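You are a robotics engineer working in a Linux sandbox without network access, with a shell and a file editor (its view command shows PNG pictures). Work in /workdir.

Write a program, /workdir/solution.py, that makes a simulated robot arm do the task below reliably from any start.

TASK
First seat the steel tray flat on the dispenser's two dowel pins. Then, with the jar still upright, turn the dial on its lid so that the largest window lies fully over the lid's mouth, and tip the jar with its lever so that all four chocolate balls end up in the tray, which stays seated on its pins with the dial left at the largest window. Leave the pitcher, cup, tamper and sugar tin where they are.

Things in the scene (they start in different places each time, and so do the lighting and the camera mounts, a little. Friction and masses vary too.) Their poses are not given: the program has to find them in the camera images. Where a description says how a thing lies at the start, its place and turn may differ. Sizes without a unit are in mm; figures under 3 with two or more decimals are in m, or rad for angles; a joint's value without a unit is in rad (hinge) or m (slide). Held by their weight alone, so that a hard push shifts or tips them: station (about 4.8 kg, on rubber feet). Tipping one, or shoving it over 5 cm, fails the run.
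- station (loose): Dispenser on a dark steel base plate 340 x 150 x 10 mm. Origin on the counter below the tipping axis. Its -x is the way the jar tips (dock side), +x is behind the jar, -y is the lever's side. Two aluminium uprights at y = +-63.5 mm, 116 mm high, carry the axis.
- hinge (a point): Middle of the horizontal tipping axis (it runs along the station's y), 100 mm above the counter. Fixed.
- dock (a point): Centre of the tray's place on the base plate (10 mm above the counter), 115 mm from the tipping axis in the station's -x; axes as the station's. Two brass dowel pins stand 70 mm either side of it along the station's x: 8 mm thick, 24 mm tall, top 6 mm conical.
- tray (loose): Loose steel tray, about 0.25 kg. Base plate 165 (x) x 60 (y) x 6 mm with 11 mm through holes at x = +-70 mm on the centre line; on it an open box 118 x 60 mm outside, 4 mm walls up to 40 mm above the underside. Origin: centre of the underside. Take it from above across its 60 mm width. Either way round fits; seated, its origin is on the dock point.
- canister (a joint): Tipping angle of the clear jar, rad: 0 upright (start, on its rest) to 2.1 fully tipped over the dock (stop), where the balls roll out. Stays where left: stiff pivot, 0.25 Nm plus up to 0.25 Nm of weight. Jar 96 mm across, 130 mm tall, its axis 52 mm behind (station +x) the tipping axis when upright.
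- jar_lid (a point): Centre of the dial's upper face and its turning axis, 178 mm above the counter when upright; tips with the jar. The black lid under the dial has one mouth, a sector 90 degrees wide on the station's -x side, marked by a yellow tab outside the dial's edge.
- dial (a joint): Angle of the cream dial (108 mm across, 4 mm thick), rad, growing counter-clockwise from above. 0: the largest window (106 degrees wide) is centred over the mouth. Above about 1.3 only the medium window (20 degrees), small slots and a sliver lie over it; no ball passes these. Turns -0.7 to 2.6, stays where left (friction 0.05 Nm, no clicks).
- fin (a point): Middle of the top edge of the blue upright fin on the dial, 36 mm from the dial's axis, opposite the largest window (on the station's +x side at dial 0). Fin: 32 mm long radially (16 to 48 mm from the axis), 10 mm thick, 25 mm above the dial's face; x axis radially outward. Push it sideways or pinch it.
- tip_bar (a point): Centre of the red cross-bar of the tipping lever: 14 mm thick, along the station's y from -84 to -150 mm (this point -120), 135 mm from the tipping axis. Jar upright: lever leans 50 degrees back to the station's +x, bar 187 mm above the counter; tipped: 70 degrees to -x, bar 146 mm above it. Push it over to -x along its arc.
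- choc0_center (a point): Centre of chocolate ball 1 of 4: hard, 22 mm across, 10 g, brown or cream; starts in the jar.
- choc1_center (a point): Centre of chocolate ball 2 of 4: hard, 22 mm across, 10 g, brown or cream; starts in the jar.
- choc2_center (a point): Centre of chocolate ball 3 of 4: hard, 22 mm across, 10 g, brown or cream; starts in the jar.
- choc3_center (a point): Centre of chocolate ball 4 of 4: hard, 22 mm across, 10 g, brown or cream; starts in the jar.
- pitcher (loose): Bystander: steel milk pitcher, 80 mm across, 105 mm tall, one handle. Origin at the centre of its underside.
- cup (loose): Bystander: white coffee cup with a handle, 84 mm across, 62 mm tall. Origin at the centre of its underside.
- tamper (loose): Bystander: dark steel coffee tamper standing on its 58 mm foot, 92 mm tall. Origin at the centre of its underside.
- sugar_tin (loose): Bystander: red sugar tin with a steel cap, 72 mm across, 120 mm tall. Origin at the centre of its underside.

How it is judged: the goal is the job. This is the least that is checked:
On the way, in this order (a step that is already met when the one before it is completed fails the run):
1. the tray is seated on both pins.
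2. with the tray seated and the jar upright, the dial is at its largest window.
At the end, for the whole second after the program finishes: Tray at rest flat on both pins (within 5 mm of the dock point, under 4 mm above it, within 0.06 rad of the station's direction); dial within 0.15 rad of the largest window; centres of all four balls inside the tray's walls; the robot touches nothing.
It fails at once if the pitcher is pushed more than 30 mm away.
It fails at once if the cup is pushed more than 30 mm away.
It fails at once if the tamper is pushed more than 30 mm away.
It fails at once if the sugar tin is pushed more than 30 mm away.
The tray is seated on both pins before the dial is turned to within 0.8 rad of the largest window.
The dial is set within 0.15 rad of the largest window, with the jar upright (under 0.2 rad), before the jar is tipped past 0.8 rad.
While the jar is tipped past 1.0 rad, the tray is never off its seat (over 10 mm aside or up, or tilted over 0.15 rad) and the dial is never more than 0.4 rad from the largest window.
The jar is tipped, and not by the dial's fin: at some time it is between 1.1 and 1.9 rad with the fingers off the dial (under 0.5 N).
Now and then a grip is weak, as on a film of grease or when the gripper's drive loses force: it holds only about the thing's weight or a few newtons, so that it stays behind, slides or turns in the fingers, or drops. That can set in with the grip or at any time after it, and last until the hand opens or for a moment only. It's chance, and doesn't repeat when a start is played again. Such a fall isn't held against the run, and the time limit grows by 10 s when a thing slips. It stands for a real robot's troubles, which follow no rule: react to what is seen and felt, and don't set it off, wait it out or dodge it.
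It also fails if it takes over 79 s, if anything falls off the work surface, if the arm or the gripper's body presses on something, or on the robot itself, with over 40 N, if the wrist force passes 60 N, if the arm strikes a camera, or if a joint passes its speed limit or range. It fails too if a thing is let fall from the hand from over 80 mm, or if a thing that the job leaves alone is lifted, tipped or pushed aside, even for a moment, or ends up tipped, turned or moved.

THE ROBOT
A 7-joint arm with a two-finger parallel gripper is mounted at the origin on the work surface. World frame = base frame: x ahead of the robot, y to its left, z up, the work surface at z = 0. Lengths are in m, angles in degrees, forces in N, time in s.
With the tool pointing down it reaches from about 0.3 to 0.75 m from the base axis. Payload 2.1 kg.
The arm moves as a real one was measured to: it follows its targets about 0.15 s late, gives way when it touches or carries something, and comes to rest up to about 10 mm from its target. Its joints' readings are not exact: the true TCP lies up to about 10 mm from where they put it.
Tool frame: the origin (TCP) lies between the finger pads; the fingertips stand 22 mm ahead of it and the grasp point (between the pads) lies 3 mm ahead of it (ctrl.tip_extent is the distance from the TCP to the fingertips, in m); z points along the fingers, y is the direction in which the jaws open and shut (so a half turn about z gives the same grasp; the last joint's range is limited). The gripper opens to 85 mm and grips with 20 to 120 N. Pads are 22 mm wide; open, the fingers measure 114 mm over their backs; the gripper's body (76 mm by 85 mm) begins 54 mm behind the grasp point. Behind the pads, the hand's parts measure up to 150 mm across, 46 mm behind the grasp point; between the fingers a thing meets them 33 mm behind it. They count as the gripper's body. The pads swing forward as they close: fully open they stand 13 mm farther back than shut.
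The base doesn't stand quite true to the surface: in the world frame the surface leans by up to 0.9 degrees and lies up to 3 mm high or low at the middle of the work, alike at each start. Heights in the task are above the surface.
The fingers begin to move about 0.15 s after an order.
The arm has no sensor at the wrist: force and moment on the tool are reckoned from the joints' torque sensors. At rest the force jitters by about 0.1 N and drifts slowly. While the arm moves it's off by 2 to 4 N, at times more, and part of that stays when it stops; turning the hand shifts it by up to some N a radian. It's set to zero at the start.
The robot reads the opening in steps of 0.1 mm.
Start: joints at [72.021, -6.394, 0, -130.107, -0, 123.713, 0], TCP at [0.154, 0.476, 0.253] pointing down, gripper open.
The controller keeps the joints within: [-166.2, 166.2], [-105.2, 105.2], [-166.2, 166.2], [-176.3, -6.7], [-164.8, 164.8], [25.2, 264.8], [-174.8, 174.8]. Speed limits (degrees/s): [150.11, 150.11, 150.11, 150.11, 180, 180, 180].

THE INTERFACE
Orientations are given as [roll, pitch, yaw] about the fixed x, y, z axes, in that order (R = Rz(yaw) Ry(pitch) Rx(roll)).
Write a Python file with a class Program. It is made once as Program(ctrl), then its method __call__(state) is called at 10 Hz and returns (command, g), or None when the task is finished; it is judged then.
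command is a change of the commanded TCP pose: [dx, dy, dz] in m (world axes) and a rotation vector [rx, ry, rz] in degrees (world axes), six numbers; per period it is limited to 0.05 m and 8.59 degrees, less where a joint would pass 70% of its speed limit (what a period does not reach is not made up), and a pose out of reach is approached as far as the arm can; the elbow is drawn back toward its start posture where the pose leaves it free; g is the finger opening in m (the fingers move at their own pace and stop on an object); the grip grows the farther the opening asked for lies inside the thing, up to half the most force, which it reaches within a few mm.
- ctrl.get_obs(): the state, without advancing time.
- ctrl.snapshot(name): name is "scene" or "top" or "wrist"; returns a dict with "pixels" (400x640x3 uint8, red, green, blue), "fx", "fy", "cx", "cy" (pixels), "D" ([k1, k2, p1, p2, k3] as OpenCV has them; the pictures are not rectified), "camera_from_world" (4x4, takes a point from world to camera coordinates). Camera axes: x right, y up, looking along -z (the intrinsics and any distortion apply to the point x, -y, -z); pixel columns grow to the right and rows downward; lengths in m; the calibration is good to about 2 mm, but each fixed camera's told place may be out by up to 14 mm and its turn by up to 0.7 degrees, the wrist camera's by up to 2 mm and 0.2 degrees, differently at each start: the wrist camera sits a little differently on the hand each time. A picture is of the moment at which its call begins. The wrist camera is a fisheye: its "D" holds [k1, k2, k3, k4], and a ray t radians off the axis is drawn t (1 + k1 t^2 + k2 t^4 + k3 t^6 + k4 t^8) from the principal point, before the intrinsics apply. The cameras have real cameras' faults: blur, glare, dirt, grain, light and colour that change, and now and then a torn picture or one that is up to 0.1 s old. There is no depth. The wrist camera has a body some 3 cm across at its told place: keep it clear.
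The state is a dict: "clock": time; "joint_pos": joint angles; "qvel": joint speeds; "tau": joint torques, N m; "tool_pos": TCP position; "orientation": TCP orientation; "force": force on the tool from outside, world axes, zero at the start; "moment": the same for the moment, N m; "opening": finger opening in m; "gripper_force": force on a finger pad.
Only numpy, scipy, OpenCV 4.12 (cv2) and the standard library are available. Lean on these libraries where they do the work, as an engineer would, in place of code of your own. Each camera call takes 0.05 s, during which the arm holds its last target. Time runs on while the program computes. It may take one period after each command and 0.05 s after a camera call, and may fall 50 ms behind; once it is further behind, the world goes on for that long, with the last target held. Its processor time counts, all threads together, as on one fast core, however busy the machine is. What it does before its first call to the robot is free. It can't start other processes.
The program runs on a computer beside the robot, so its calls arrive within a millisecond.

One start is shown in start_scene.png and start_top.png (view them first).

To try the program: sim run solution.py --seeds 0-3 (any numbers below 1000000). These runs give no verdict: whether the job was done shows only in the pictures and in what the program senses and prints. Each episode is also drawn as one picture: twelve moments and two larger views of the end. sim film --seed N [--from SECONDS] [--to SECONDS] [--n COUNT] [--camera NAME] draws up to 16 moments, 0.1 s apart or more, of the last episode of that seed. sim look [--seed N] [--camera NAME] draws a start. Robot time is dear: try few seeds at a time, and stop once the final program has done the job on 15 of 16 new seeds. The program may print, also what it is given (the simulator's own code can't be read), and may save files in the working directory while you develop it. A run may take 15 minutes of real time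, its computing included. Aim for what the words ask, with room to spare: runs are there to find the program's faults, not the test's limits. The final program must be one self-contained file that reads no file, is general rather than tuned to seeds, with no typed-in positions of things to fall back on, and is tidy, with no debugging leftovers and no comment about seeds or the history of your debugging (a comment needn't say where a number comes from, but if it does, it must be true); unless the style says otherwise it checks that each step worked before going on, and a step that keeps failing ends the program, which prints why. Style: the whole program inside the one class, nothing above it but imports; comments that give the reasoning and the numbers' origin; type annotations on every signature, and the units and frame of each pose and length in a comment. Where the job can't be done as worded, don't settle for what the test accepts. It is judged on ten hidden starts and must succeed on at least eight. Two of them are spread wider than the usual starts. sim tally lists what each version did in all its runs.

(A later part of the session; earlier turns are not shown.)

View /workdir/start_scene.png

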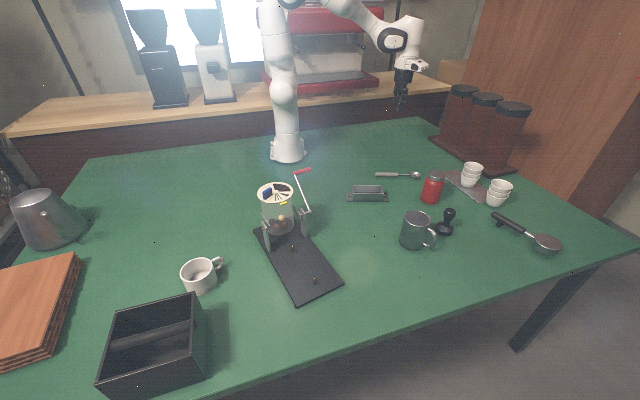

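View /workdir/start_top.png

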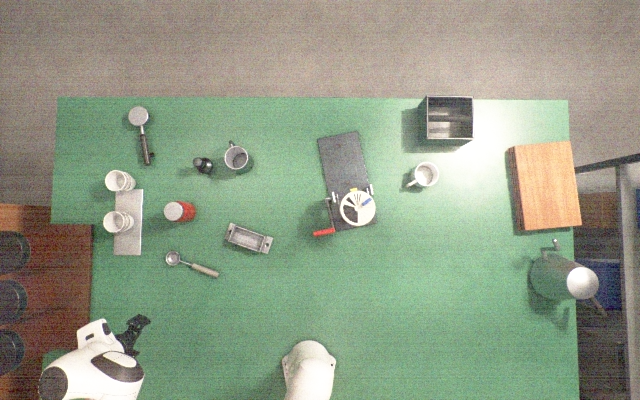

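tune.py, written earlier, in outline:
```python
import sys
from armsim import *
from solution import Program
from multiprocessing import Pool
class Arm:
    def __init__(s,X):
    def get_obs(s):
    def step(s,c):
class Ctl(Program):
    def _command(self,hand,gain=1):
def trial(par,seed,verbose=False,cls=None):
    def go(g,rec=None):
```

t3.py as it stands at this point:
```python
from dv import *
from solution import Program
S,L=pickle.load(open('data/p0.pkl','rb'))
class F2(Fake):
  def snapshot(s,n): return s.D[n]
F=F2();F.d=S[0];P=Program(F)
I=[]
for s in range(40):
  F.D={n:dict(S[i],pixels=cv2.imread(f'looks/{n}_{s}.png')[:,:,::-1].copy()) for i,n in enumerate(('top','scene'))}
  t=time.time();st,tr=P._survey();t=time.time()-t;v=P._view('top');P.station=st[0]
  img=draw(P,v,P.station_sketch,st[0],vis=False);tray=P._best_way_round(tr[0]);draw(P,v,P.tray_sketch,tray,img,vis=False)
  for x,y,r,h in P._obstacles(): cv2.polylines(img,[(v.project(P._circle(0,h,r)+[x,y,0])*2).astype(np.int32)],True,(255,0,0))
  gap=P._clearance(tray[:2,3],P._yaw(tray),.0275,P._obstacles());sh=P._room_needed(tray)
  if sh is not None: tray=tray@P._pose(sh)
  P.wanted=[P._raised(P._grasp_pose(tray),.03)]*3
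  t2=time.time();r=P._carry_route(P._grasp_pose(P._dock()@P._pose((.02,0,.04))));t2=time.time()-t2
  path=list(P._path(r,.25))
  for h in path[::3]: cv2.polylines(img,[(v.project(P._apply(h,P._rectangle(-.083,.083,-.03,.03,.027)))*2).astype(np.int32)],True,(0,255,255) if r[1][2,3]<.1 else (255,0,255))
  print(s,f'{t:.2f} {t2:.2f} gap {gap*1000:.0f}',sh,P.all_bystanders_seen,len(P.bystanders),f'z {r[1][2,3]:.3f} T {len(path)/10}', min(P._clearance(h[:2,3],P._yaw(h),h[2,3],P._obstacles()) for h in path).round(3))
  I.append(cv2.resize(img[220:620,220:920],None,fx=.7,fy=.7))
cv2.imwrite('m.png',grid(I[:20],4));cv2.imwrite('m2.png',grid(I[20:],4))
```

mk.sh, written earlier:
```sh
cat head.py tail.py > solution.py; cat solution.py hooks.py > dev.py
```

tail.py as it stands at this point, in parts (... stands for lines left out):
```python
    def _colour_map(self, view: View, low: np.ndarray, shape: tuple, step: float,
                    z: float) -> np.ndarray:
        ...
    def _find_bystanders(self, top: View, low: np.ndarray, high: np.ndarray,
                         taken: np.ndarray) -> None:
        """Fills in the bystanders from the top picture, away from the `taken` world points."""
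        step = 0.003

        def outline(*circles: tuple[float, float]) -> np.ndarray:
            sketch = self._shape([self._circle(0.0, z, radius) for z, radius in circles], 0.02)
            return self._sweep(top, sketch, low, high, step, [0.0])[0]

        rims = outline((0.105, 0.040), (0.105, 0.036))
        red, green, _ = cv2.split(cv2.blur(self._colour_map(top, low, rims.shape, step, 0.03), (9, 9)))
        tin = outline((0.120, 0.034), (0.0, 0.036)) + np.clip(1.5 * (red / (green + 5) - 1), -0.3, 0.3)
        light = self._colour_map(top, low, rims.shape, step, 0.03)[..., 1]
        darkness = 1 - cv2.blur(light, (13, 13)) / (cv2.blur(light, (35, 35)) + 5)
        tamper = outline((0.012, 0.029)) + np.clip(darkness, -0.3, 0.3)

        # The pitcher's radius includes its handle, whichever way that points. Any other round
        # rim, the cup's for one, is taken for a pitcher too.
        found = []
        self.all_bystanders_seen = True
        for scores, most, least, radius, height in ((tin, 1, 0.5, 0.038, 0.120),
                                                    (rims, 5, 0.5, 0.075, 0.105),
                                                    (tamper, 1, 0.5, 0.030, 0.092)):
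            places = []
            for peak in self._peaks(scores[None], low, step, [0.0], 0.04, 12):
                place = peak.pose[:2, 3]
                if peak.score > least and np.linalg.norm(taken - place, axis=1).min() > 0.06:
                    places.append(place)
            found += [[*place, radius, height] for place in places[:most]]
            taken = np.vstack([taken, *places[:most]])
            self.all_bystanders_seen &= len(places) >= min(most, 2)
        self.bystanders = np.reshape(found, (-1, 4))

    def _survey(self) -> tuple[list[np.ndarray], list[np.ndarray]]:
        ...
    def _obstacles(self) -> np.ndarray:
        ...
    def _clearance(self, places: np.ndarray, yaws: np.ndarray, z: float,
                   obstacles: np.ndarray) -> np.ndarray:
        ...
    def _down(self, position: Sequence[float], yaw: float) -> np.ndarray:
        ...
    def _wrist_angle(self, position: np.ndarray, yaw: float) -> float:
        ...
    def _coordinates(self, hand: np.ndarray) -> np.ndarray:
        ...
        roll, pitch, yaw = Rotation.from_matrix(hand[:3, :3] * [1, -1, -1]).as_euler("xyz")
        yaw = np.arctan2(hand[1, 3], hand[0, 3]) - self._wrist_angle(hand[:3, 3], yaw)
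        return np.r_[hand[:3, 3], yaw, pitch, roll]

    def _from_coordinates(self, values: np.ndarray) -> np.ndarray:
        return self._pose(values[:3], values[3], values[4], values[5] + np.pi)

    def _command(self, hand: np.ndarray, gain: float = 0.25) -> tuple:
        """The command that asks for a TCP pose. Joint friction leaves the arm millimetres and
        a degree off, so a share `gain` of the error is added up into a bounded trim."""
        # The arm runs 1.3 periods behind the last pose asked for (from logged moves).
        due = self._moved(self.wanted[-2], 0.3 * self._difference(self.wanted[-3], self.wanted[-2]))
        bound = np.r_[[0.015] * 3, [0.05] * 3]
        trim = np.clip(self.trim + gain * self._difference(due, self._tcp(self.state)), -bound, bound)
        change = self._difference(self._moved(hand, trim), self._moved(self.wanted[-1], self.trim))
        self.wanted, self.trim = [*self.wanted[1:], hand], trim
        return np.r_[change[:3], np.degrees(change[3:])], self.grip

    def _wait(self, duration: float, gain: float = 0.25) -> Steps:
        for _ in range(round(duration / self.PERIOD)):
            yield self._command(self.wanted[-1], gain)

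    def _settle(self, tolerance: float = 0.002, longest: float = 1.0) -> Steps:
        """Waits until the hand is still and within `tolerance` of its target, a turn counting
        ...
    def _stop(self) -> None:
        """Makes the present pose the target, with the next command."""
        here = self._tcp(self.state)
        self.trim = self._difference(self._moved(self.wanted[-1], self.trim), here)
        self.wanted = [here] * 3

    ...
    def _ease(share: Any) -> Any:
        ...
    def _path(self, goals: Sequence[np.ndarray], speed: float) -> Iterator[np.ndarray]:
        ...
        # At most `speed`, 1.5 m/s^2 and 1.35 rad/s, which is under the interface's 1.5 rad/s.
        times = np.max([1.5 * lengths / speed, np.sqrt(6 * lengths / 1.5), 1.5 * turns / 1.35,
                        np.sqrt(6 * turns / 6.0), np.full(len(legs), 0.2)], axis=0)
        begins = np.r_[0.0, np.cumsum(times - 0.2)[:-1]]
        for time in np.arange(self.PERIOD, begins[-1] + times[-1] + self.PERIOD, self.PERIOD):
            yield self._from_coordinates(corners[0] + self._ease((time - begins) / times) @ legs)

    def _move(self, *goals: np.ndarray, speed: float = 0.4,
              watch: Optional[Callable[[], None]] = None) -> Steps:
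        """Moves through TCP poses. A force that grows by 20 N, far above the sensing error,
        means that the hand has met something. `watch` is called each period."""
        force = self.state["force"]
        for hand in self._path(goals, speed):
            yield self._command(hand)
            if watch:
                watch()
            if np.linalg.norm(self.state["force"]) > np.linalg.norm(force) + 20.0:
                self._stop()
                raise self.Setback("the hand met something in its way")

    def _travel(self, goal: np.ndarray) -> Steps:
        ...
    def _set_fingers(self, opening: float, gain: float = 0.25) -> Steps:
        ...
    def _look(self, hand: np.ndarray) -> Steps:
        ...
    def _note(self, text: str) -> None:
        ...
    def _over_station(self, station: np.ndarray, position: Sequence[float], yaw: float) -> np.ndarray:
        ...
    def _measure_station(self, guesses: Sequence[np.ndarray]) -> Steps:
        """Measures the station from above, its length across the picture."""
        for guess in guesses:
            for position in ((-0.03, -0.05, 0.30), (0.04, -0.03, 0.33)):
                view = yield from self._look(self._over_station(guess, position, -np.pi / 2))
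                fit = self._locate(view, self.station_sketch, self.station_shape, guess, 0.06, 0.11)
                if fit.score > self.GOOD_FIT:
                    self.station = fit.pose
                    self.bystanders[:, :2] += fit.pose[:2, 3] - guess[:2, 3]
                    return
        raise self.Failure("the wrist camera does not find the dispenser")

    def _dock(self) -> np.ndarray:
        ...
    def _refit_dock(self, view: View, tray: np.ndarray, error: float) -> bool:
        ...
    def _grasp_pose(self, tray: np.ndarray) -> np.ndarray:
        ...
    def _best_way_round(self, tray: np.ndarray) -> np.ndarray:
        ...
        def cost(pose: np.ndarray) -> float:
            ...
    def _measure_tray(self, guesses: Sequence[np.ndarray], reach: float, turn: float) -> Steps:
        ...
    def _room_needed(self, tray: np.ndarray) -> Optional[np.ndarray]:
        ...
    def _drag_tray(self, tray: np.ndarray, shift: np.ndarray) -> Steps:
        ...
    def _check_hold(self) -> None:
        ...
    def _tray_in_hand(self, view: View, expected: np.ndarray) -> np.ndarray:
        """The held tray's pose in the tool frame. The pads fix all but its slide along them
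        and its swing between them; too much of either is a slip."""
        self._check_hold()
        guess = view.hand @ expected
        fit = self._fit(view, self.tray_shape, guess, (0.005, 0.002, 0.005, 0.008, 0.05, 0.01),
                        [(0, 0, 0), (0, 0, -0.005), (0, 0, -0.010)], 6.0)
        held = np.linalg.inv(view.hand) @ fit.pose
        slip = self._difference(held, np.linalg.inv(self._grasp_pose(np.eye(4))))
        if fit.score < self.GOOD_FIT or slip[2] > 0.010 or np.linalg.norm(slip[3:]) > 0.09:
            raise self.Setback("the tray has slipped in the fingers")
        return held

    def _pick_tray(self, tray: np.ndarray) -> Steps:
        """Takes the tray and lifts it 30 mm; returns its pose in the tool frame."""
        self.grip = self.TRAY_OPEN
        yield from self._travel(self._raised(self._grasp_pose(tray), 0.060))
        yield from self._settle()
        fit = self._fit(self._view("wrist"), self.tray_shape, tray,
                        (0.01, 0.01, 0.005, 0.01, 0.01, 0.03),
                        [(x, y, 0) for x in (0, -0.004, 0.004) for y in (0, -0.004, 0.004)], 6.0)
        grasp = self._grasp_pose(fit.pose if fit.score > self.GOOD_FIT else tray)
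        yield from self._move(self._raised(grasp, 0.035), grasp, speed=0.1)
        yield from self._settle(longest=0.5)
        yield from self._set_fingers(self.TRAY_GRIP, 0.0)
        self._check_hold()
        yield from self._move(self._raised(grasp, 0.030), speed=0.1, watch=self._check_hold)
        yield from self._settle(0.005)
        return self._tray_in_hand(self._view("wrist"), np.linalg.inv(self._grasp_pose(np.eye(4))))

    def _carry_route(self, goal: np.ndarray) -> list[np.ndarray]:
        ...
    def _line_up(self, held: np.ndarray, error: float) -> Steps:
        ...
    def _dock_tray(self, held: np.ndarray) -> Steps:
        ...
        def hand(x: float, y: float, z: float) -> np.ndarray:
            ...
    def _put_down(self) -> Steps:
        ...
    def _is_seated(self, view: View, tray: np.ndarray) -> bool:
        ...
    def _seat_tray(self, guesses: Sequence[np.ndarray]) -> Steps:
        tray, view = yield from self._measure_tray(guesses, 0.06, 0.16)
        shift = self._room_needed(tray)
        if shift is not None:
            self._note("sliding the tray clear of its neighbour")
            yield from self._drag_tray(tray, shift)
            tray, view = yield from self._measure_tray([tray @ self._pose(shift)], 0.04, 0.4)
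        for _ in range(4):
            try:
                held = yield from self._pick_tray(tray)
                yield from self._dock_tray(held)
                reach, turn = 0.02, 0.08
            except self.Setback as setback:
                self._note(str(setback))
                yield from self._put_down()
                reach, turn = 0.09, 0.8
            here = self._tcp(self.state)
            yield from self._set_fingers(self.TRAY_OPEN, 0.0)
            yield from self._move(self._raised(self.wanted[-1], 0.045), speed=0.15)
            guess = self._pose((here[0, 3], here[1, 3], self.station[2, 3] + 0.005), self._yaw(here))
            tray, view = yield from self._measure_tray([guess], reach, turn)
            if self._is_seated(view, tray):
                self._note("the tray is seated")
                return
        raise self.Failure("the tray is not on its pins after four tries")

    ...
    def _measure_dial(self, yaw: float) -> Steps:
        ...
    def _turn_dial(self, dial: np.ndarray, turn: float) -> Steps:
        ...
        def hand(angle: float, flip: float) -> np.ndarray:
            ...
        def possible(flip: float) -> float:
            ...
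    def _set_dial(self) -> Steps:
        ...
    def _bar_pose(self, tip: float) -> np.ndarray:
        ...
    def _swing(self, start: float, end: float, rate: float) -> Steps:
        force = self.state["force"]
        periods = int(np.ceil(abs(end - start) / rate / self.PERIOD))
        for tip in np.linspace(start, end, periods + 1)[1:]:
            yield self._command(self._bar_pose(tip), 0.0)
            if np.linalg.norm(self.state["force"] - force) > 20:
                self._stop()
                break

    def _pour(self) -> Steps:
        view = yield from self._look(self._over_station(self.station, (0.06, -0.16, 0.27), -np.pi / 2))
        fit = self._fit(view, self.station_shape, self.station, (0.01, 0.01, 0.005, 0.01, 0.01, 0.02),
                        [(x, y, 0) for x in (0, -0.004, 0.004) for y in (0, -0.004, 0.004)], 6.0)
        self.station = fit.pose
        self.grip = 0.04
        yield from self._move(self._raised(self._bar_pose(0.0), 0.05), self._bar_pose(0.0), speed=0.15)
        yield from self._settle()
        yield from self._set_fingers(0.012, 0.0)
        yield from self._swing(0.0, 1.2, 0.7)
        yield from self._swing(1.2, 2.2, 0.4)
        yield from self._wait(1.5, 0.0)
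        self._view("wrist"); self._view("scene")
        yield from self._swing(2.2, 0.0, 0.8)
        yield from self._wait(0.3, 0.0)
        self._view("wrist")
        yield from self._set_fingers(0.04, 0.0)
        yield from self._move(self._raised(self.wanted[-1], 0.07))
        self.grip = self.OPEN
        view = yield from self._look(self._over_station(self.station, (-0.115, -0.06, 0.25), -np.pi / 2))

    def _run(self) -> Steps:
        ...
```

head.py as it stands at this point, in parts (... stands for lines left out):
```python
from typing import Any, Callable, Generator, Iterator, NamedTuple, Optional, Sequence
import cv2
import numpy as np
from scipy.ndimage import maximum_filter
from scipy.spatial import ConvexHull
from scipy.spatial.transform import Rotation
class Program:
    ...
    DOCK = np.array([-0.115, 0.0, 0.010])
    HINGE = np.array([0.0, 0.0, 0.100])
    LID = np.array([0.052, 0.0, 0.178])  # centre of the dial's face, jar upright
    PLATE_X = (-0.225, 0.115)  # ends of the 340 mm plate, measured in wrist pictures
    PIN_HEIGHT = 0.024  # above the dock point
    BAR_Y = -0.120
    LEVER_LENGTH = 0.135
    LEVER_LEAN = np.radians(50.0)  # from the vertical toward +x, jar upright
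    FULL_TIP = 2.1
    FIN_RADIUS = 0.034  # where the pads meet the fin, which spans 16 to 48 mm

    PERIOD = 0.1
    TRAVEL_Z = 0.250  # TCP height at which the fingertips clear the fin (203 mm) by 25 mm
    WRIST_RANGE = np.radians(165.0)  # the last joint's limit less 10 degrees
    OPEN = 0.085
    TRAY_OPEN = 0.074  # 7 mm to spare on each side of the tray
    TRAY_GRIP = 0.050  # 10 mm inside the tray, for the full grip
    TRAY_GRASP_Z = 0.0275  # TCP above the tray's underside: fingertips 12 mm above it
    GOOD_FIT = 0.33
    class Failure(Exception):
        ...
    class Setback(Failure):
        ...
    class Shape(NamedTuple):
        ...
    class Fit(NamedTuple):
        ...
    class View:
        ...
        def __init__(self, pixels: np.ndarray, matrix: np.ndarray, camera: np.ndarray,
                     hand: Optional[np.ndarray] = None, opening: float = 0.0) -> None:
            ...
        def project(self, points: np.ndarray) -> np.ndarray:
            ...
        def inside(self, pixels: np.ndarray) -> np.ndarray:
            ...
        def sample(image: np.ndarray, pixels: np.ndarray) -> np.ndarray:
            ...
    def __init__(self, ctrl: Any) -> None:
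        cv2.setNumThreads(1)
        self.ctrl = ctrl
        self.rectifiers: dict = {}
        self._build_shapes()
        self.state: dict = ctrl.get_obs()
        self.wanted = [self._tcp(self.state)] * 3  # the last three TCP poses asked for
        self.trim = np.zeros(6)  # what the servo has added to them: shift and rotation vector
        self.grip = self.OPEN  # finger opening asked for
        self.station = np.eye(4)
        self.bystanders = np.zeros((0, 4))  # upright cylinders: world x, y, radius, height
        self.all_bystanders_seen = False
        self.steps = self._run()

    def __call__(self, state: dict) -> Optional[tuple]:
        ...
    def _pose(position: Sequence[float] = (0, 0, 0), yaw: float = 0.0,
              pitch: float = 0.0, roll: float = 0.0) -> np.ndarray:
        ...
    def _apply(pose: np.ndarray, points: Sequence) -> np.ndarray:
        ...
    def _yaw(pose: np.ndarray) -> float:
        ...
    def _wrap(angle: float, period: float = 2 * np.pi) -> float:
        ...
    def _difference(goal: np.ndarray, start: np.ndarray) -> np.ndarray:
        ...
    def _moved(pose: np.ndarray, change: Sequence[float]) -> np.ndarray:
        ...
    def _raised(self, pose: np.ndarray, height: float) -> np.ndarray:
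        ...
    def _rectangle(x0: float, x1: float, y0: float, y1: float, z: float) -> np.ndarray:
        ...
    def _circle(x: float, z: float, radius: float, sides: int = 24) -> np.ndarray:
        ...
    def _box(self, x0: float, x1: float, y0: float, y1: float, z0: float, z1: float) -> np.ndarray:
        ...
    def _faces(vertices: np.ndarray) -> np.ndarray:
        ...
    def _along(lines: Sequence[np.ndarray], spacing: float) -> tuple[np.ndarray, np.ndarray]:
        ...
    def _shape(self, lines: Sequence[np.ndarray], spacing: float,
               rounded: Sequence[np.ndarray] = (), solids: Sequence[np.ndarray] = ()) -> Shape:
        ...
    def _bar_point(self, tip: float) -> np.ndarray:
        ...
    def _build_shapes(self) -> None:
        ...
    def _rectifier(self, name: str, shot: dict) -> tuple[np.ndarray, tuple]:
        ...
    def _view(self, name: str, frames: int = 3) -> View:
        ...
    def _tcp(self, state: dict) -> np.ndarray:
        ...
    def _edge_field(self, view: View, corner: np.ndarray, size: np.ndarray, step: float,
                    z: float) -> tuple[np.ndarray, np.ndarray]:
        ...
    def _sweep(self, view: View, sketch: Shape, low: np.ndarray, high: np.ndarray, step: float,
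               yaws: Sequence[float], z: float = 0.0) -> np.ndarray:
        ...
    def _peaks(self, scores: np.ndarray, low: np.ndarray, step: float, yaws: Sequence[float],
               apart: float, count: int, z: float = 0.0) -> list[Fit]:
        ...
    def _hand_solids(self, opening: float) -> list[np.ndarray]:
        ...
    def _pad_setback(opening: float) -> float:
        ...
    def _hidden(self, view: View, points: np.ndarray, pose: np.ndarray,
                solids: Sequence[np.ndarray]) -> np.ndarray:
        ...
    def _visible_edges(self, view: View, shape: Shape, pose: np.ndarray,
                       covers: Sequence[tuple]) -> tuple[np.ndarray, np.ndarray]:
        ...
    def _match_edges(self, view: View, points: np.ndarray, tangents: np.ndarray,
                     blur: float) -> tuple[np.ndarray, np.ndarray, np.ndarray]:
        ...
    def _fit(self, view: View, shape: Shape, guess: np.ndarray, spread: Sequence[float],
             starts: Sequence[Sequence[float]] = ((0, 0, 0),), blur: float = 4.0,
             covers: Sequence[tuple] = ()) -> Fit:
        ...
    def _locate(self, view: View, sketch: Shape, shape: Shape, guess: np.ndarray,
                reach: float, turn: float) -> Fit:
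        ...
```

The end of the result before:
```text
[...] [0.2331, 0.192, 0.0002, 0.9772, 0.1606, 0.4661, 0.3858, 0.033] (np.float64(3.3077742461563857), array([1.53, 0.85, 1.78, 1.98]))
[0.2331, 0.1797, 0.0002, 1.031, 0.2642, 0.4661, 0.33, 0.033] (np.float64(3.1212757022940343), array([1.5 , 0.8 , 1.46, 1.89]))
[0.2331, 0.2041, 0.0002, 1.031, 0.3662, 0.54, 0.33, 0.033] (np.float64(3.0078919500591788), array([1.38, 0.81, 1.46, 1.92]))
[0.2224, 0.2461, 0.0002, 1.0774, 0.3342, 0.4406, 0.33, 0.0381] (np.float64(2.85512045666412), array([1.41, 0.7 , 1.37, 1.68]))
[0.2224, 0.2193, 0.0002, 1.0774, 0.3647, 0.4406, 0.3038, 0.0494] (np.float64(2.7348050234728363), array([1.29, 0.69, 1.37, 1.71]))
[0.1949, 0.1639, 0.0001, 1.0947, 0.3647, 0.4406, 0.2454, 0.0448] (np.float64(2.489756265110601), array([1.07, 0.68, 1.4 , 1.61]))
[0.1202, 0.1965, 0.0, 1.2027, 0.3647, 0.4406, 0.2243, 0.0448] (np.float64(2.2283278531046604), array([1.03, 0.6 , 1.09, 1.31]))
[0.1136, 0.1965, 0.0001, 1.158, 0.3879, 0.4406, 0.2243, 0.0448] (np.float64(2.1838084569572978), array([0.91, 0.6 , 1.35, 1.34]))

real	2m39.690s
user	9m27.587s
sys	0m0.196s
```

```bash
cd /workdir; python3 - <<'E'
s=open('tail.py').read()
a=s.index("    def _command(self");b=s.index("    def _wait(self")
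s=s[:a]+'''    def _joint_axes(self) -> tuple[np.ndarray, np.ndarray]:
        """Origins and directions (7 x 3 each, world) of the joints' axes."""
        frame, frames = np.eye(4), []
        for (length, offset, twist), angle in zip(self.LINKS, np.radians(self.state["joint_pos"])):
            frame = (frame @ self._pose((length, 0, 0), roll=twist * np.pi / 2)
                     @ self._pose((0, 0, offset), angle))
            frames.append(frame)
        return np.array(frames)[:, :3, 3], np.array(frames)[:, :3, 2]

    def _command(self, hand: np.ndarray, feedback: bool = True) -> tuple:
        """The command that takes the TCP to a pose.

        The arm is soft, and joint friction alone leaves it 5 mm and a degree off to one side
        or the other, more than the fingers or the pins have to spare. So the pose that is sent
        leads by the stretch that overcomes each joint's friction in the direction it has to
        go, plus the summed error. With `feedback` off, for contact, errors are left alone.
        """
        here = self._tcp(self.state)
        origins, axes = self._joint_axes()
        at_tcp, at_flange = (np.vstack([np.cross(axes, point - origins).T, axes.T])
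                             for point in (here[:3, 3], origins[6] + self.FLANGE * axes[6]))
        inverse = np.linalg.pinv(at_tcp)
        stiffness = np.diag(self.JOINT_STIFFNESS) + at_flange.T * self.FLANGE_STIFFNESS @ at_flange

        # The arm is due at a mix of the last three poses. Weights and gains were tuned on a
        # model fitted to logged moves; the sum fades in fast moves, whose error is mostly lag.
        errors = np.array([self._difference(pose, here) for pose in self.wanted])
        error = feedback * np.array([0.21, 0.44, 0.35]) @ errors
        fade = 1 / (1 + (np.linalg.norm(errors[2] - errors[0]) / 0.03) ** 2)
        bound = np.repeat([0.025, 0.08], 3)
        self.error_sum = np.clip(self.error_sum + 0.15 * fade * error, -bound, bound)
        # Joint steps: those the hand's motion needs, and the elbow's own drift.
        drift = np.radians(self.state["qvel"]) * self.PERIOD
        steps = inverse @ (self._difference(hand, self.wanted[-1]) + 0.2 * error
                           - at_tcp @ drift) + drift
        self.sliding = np.clip(self.sliding + steps / 0.0002, -1.0, 1.0)
        torques = self.JOINT_FRICTION * self.sliding + at_tcp[2] * self.load
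        lead = self.error_sum + at_tcp @ np.linalg.solve(stiffness, torques)

        change = self._difference(self._moved(hand, lead), self.sent)
        change /= max(1.0, np.linalg.norm(change[:3]) / 0.049,  # the interface's limits
                      np.linalg.norm(change[3:]) / np.radians(8.5))
        self.sent = self._moved(self.sent, change)
        self.wanted = [*self.wanted[1:], hand]
        return np.r_[change[:3], np.degrees(change[3:])], self.grip

'''+s[b:]
s=s.replace("gain: float = 0.25","feedback: bool = True").replace(", gain)",", feedback)")
s=s.replace("TRAY_GRIP, 0.0)","TRAY_GRIP, False)").replace("TRAY_OPEN, 0.0)\n","TRAY_OPEN, False)\n").replace("_bar_pose(tip), 0.0)","_bar_pose(tip), False)")
for x in("_set_fingers(0.012","_wait(1.5","_wait(0.3","_set_fingers(0.04"): s=s.replace(x+", 0.0)",x+", False)")
s=s.replace('''        here = self._tcp(self.state)
        self.trim = self._difference(self._moved(self.wanted[-1], self.trim), here)
        self.wanted = [here] * 3
''','''        self.wanted = [self._tcp(self.state)] * 3
''')
s=s.replace('''        self._check_hold()
        yield from self._move(self._raised(grasp, 0.030)''','''        self._check_hold()
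        self.load = 2.5  # the tray's weight
        yield from self._move(self._raised(grasp, 0.030)''')
s=s.replace('''            here = self._tcp(self.state)
            yield from self._set_fingers(self.TRAY_OPEN''','''            here = self._tcp(self.state)
            self.load = 0.0
            yield from self._set_fingers(self.TRAY_OPEN''')
s=s.replace("yield from self._move(self._raised(grasp, 0.035), grasp, speed=0.1)","yield from self._move(self._raised(grasp, 0.050))\n        yield from self._settle()\n        yield from self._move(grasp, speed=0.08, push=8.0)")
s=s.replace("speed: float = 0.4,\n","speed: float = 0.4, push: float = 20.0,\n").replace('''        """Moves through TCP poses. A force that grows by 20 N, far above the sensing error,
        means that the hand has met something. `watch` is called each period."""''','''        """Moves through TCP poses. A force that changes by `push`, which must be well above
        the 4 N sensing error, means that the hand has met something. `watch` is called each
        period."""''').replace('np.linalg.norm(self.state["force"]) > np.linalg.norm(force) + 20.0','np.linalg.norm(self.state["force"] - force) > push')
s=s.replace("((-0.03, -0.05, 0.30), (0.04, -0.03, 0.33))","((-0.03, -0.02, 0.30), (0.04, 0.0, 0.33))")
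# bystanders
a=s.index("        rims = outline(");b=s.index("        self.bystanders = np.reshape")
s=s[:a]+'''        def ring(radius: float) -> np.ndarray:
            kernel = cv2.circle(np.zeros((41, 41), np.float32), (20, 20), round(radius / step), 1.0)
            return kernel / kernel.sum()

        # Outlines alone mistake these for each other and for shadows, so each has a second
        # mark: the tin is red, the tamper dark, and a rim is a bright ring.
        rims = outline((0.105, 0.040), (0.105, 0.036))
        red, green, _ = cv2.split(self._colour_map(top, low, rims.shape, step, 0.03) + 5)
        redness = cv2.blur(red / green - 1, (9, 9))
        darkness = 1 - cv2.blur(green, (13, 13)) / cv2.filter2D(green, -1, ring(0.039))
        light = np.log(self._colour_map(top, low, rims.shape, step, 0.105)[..., 0] + 20)
        brightness = cv2.filter2D(light, -1, ring(0.039) - ring(0.048))
        tin = outline((0.120, 0.034), (0.0, 0.036)) + np.clip(1.5 * redness, -0.3, 0.3)
        tamper = outline((0.012, 0.029)) + np.clip(darkness, -0.4, 0.4) - redness.clip(0, 1)
        rims += np.clip(2 * brightness, -0.3, 0.1)

        # The pitcher's radius includes its handle, whichever way that points. Any other rim,
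        # the cup's for one, is taken for a pitcher too.
        found = []
        self.all_bystanders_seen = True
        for scores, most, least, radius, height in ((tin, 1, 0.5, 0.038, 0.120),
                                                    (rims, 5, 0.55, 0.075, 0.105),
                                                    (tamper, 2, 0.7, 0.030, 0.092)):
            places = []
            for peak in self._peaks(scores[None], low, step, [0.0], 0.05, 12):
                place = peak.pose[:2, 3]
                if peak.score > least and np.linalg.norm(taken - place, axis=1).min() > 0.07:
                    places.append(place)
            found += [[*place, radius, height] for place in places[:most]]
            taken = np.vstack([taken, *places[:most]])
            self.all_bystanders_seen &= len(places) >= (2 if scores is rims else 1)
'''+s[b:]
open('tail.py','w').write(s)
s=open('head.py').read()
s=s.replace('''    PERIOD = 0.1
''','''    # The arm's links (length, offset, twist in quarter turns) are those of a Franka arm, and
    # reproduce the reported TCP. Friction (Nm) and stiffness (Nm/rad at the joints; N/m and
    # Nm/rad at the flange) were fitted to logged free moves.
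    LINKS = ((0, 0.333, 0), (0, 0, -1), (0, 0.316, 1), (0.0825, 0, 1), (-0.0825, 0.384, -1),
             (0, 0, 1), (0.088, 0, 1))
    FLANGE = 0.107
    JOINT_FRICTION = np.array([0.65, 1.45, 0.65, 0.62, 0.74, 0.71, 0.31])
    JOINT_STIFFNESS = np.array([36.0, 27.0, 45.0, 22.0, 31.0, 22.0, 9.0])
    FLANGE_STIFFNESS = np.repeat([625.0, 11.5], 3)

    PERIOD = 0.1
''')
s=s.replace('''        self.trim = np.zeros(6)  # what the servo has added to them: shift and rotation vector
''','''        self.sent = self.wanted[0]  # the TCP pose that the controller has been given
        self.error_sum = np.zeros(6)  # shift and rotation vector, world axes
        self.sliding = np.zeros(7)  # which way each joint is being driven, -1 to 1
        self.load = 0.0  # weight in the hand
''')
open('head.py','w').write(s)
s=open('hooks.py').read().replace("s.trim,","s._difference(s.sent,s.wanted[-1]),");open('hooks.py','w').write(s)
E
sh mk.sh; export OMP_NUM_THREADS=1; python3 - <<'E'
from tune import *
class C(Program):
    def _command(s,h,f=True):
        s.wanted=s.wanted[-3:];return super()._command(h,f)
print([np.round(trial(None,s,cls=C),2) for s in range(4)])
E
python3 t3.py
```

View /workdir/m.png

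View /workdir/m2.png

```text
[array([1.14, 0.73, 1.71, 1.77]), array([1.42, 0.89, 1.98, 2.16]), array([1.24, 1.03, 2.16, 2.25]), array([1.59, 0.53, 1.08, 1.68])]
0 0.59 0.03 gap 74 None True 5 z 0.168 T 3.7 0.03
1 0.51 0.03 gap 2 [0.   0.02 0.  ] True 5 z 0.168 T 3.5 0.021
2 0.51 0.03 gap 22 None True 4 z 0.168 T 3.5 0.022
3 0.46 0.01 gap 35 None True 5 z 0.077 T 2.8 0.023
4 0.47 0.01 gap 30 None True 6 z 0.077 T 2.1 0.029
5 0.43 0.01 gap 23 None True 4 z 0.077 T 2.9 0.002
6 0.56 0.03 gap 129 None True 4 z 0.168 T 3.9 0.031
7 0.55 0.03 gap -46 [ 0.   -0.06  0.  ] True 5 z 0.168 T 3.8 0.013
8 0.56 0.03 gap 93 None True 4 z 0.168 T 3.5 0.036
9 0.53 0.01 gap 59 None True 4 z 0.077 T 1.9 0.036
10 0.53 0.02 gap 184 None False 3 z 0.168 T 4.6 0.027
11 0.55 0.02 gap 11 None False 3 z 0.168 T 3.1 0.029
12 0.50 0.02 gap 83 None True 4 z 0.168 T 4.5 0.032
13 0.50 0.02 gap 56 None False 4 z 0.168 T 3.5 0.036
14 0.62 0.02 gap 197 None True 4 z 0.077 T 3.5 0.036
15 0.59 0.03 gap 61 None True 4 z 0.168 T 3.8 0.032
16 0.60 0.02 gap 73 None True 6 z 0.077 T 3.3 0.028
17 0.61 0.04 gap 132 None True 5 z 0.168 T 4.1 0.03
18 0.59 0.02 gap 32 None True 6 z 0.077 T 3.6 0.034
19 0.59 0.03 gap 1 [0.   0.02 0.  ] True 4 z 0.168 T 4.0 0.019
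20 0.59 0.03 gap 86 None True 4 z 0.168 T 3.8 0.036
21 0.59 0.03 gap 18 None True 4 z 0.168 T 3.4 0.018
22 0.59 0.03 gap 21 None True 4 z 0.168 T 4.0 0.021
23 0.60 0.03 gap 37 None True 5 z 0.168 T 4.8 0.036
24 0.54 0.02 gap 148 None True 6 z 0.077 T 3.7 0.034
25 0.43 0.02 gap 10 None True 4 z 0.168 T 3.7 0.01
26 0.44 0.02 gap 141 None True 5 z 0.077 T 3.1 0.036
27 0.46 0.01 gap 61 None True 5 z 0.077 T 3.2 0.029
28 0.46 0.01 gap 24 None True 6 z 0.077 T 2.5 0.023
29 0.42 0.01 gap 44 None True 5 z 0.077 T 1.9 0.03
30 0.46 0.03 gap 7 None True 4 z 0.168 T 3.9 0.007
31 0.44 0.02 gap 111 None True 5 z 0.077 T 3.0 0.036
32 0.50 0.01 gap -0 [-0.02  0.    0.  ] True 4 z 0.077 T 3.1 0.02
33 0.49 0.01 gap 108 None True 6 z 0.077 T 2.6 0.033
34 0.51 0.03 gap 21 None True 6 z 0.168 T 3.1 0.021
35 0.53 0.01 gap 48 None True 4 z 0.077 T 2.0 0.026
36 0.47 0.03 gap 71 None True 4 z 0.168 T 3.9 0.03
37 0.49 0.01 gap 44 None False 3 z 0.168 T 3.0 0.036
38 0.48 0.01 gap 39 None True 4 z 0.077 T 3.8 0.031
39 0.44 0.02 gap 26 None True 4 z 0.168 T 3.7 0.029
```

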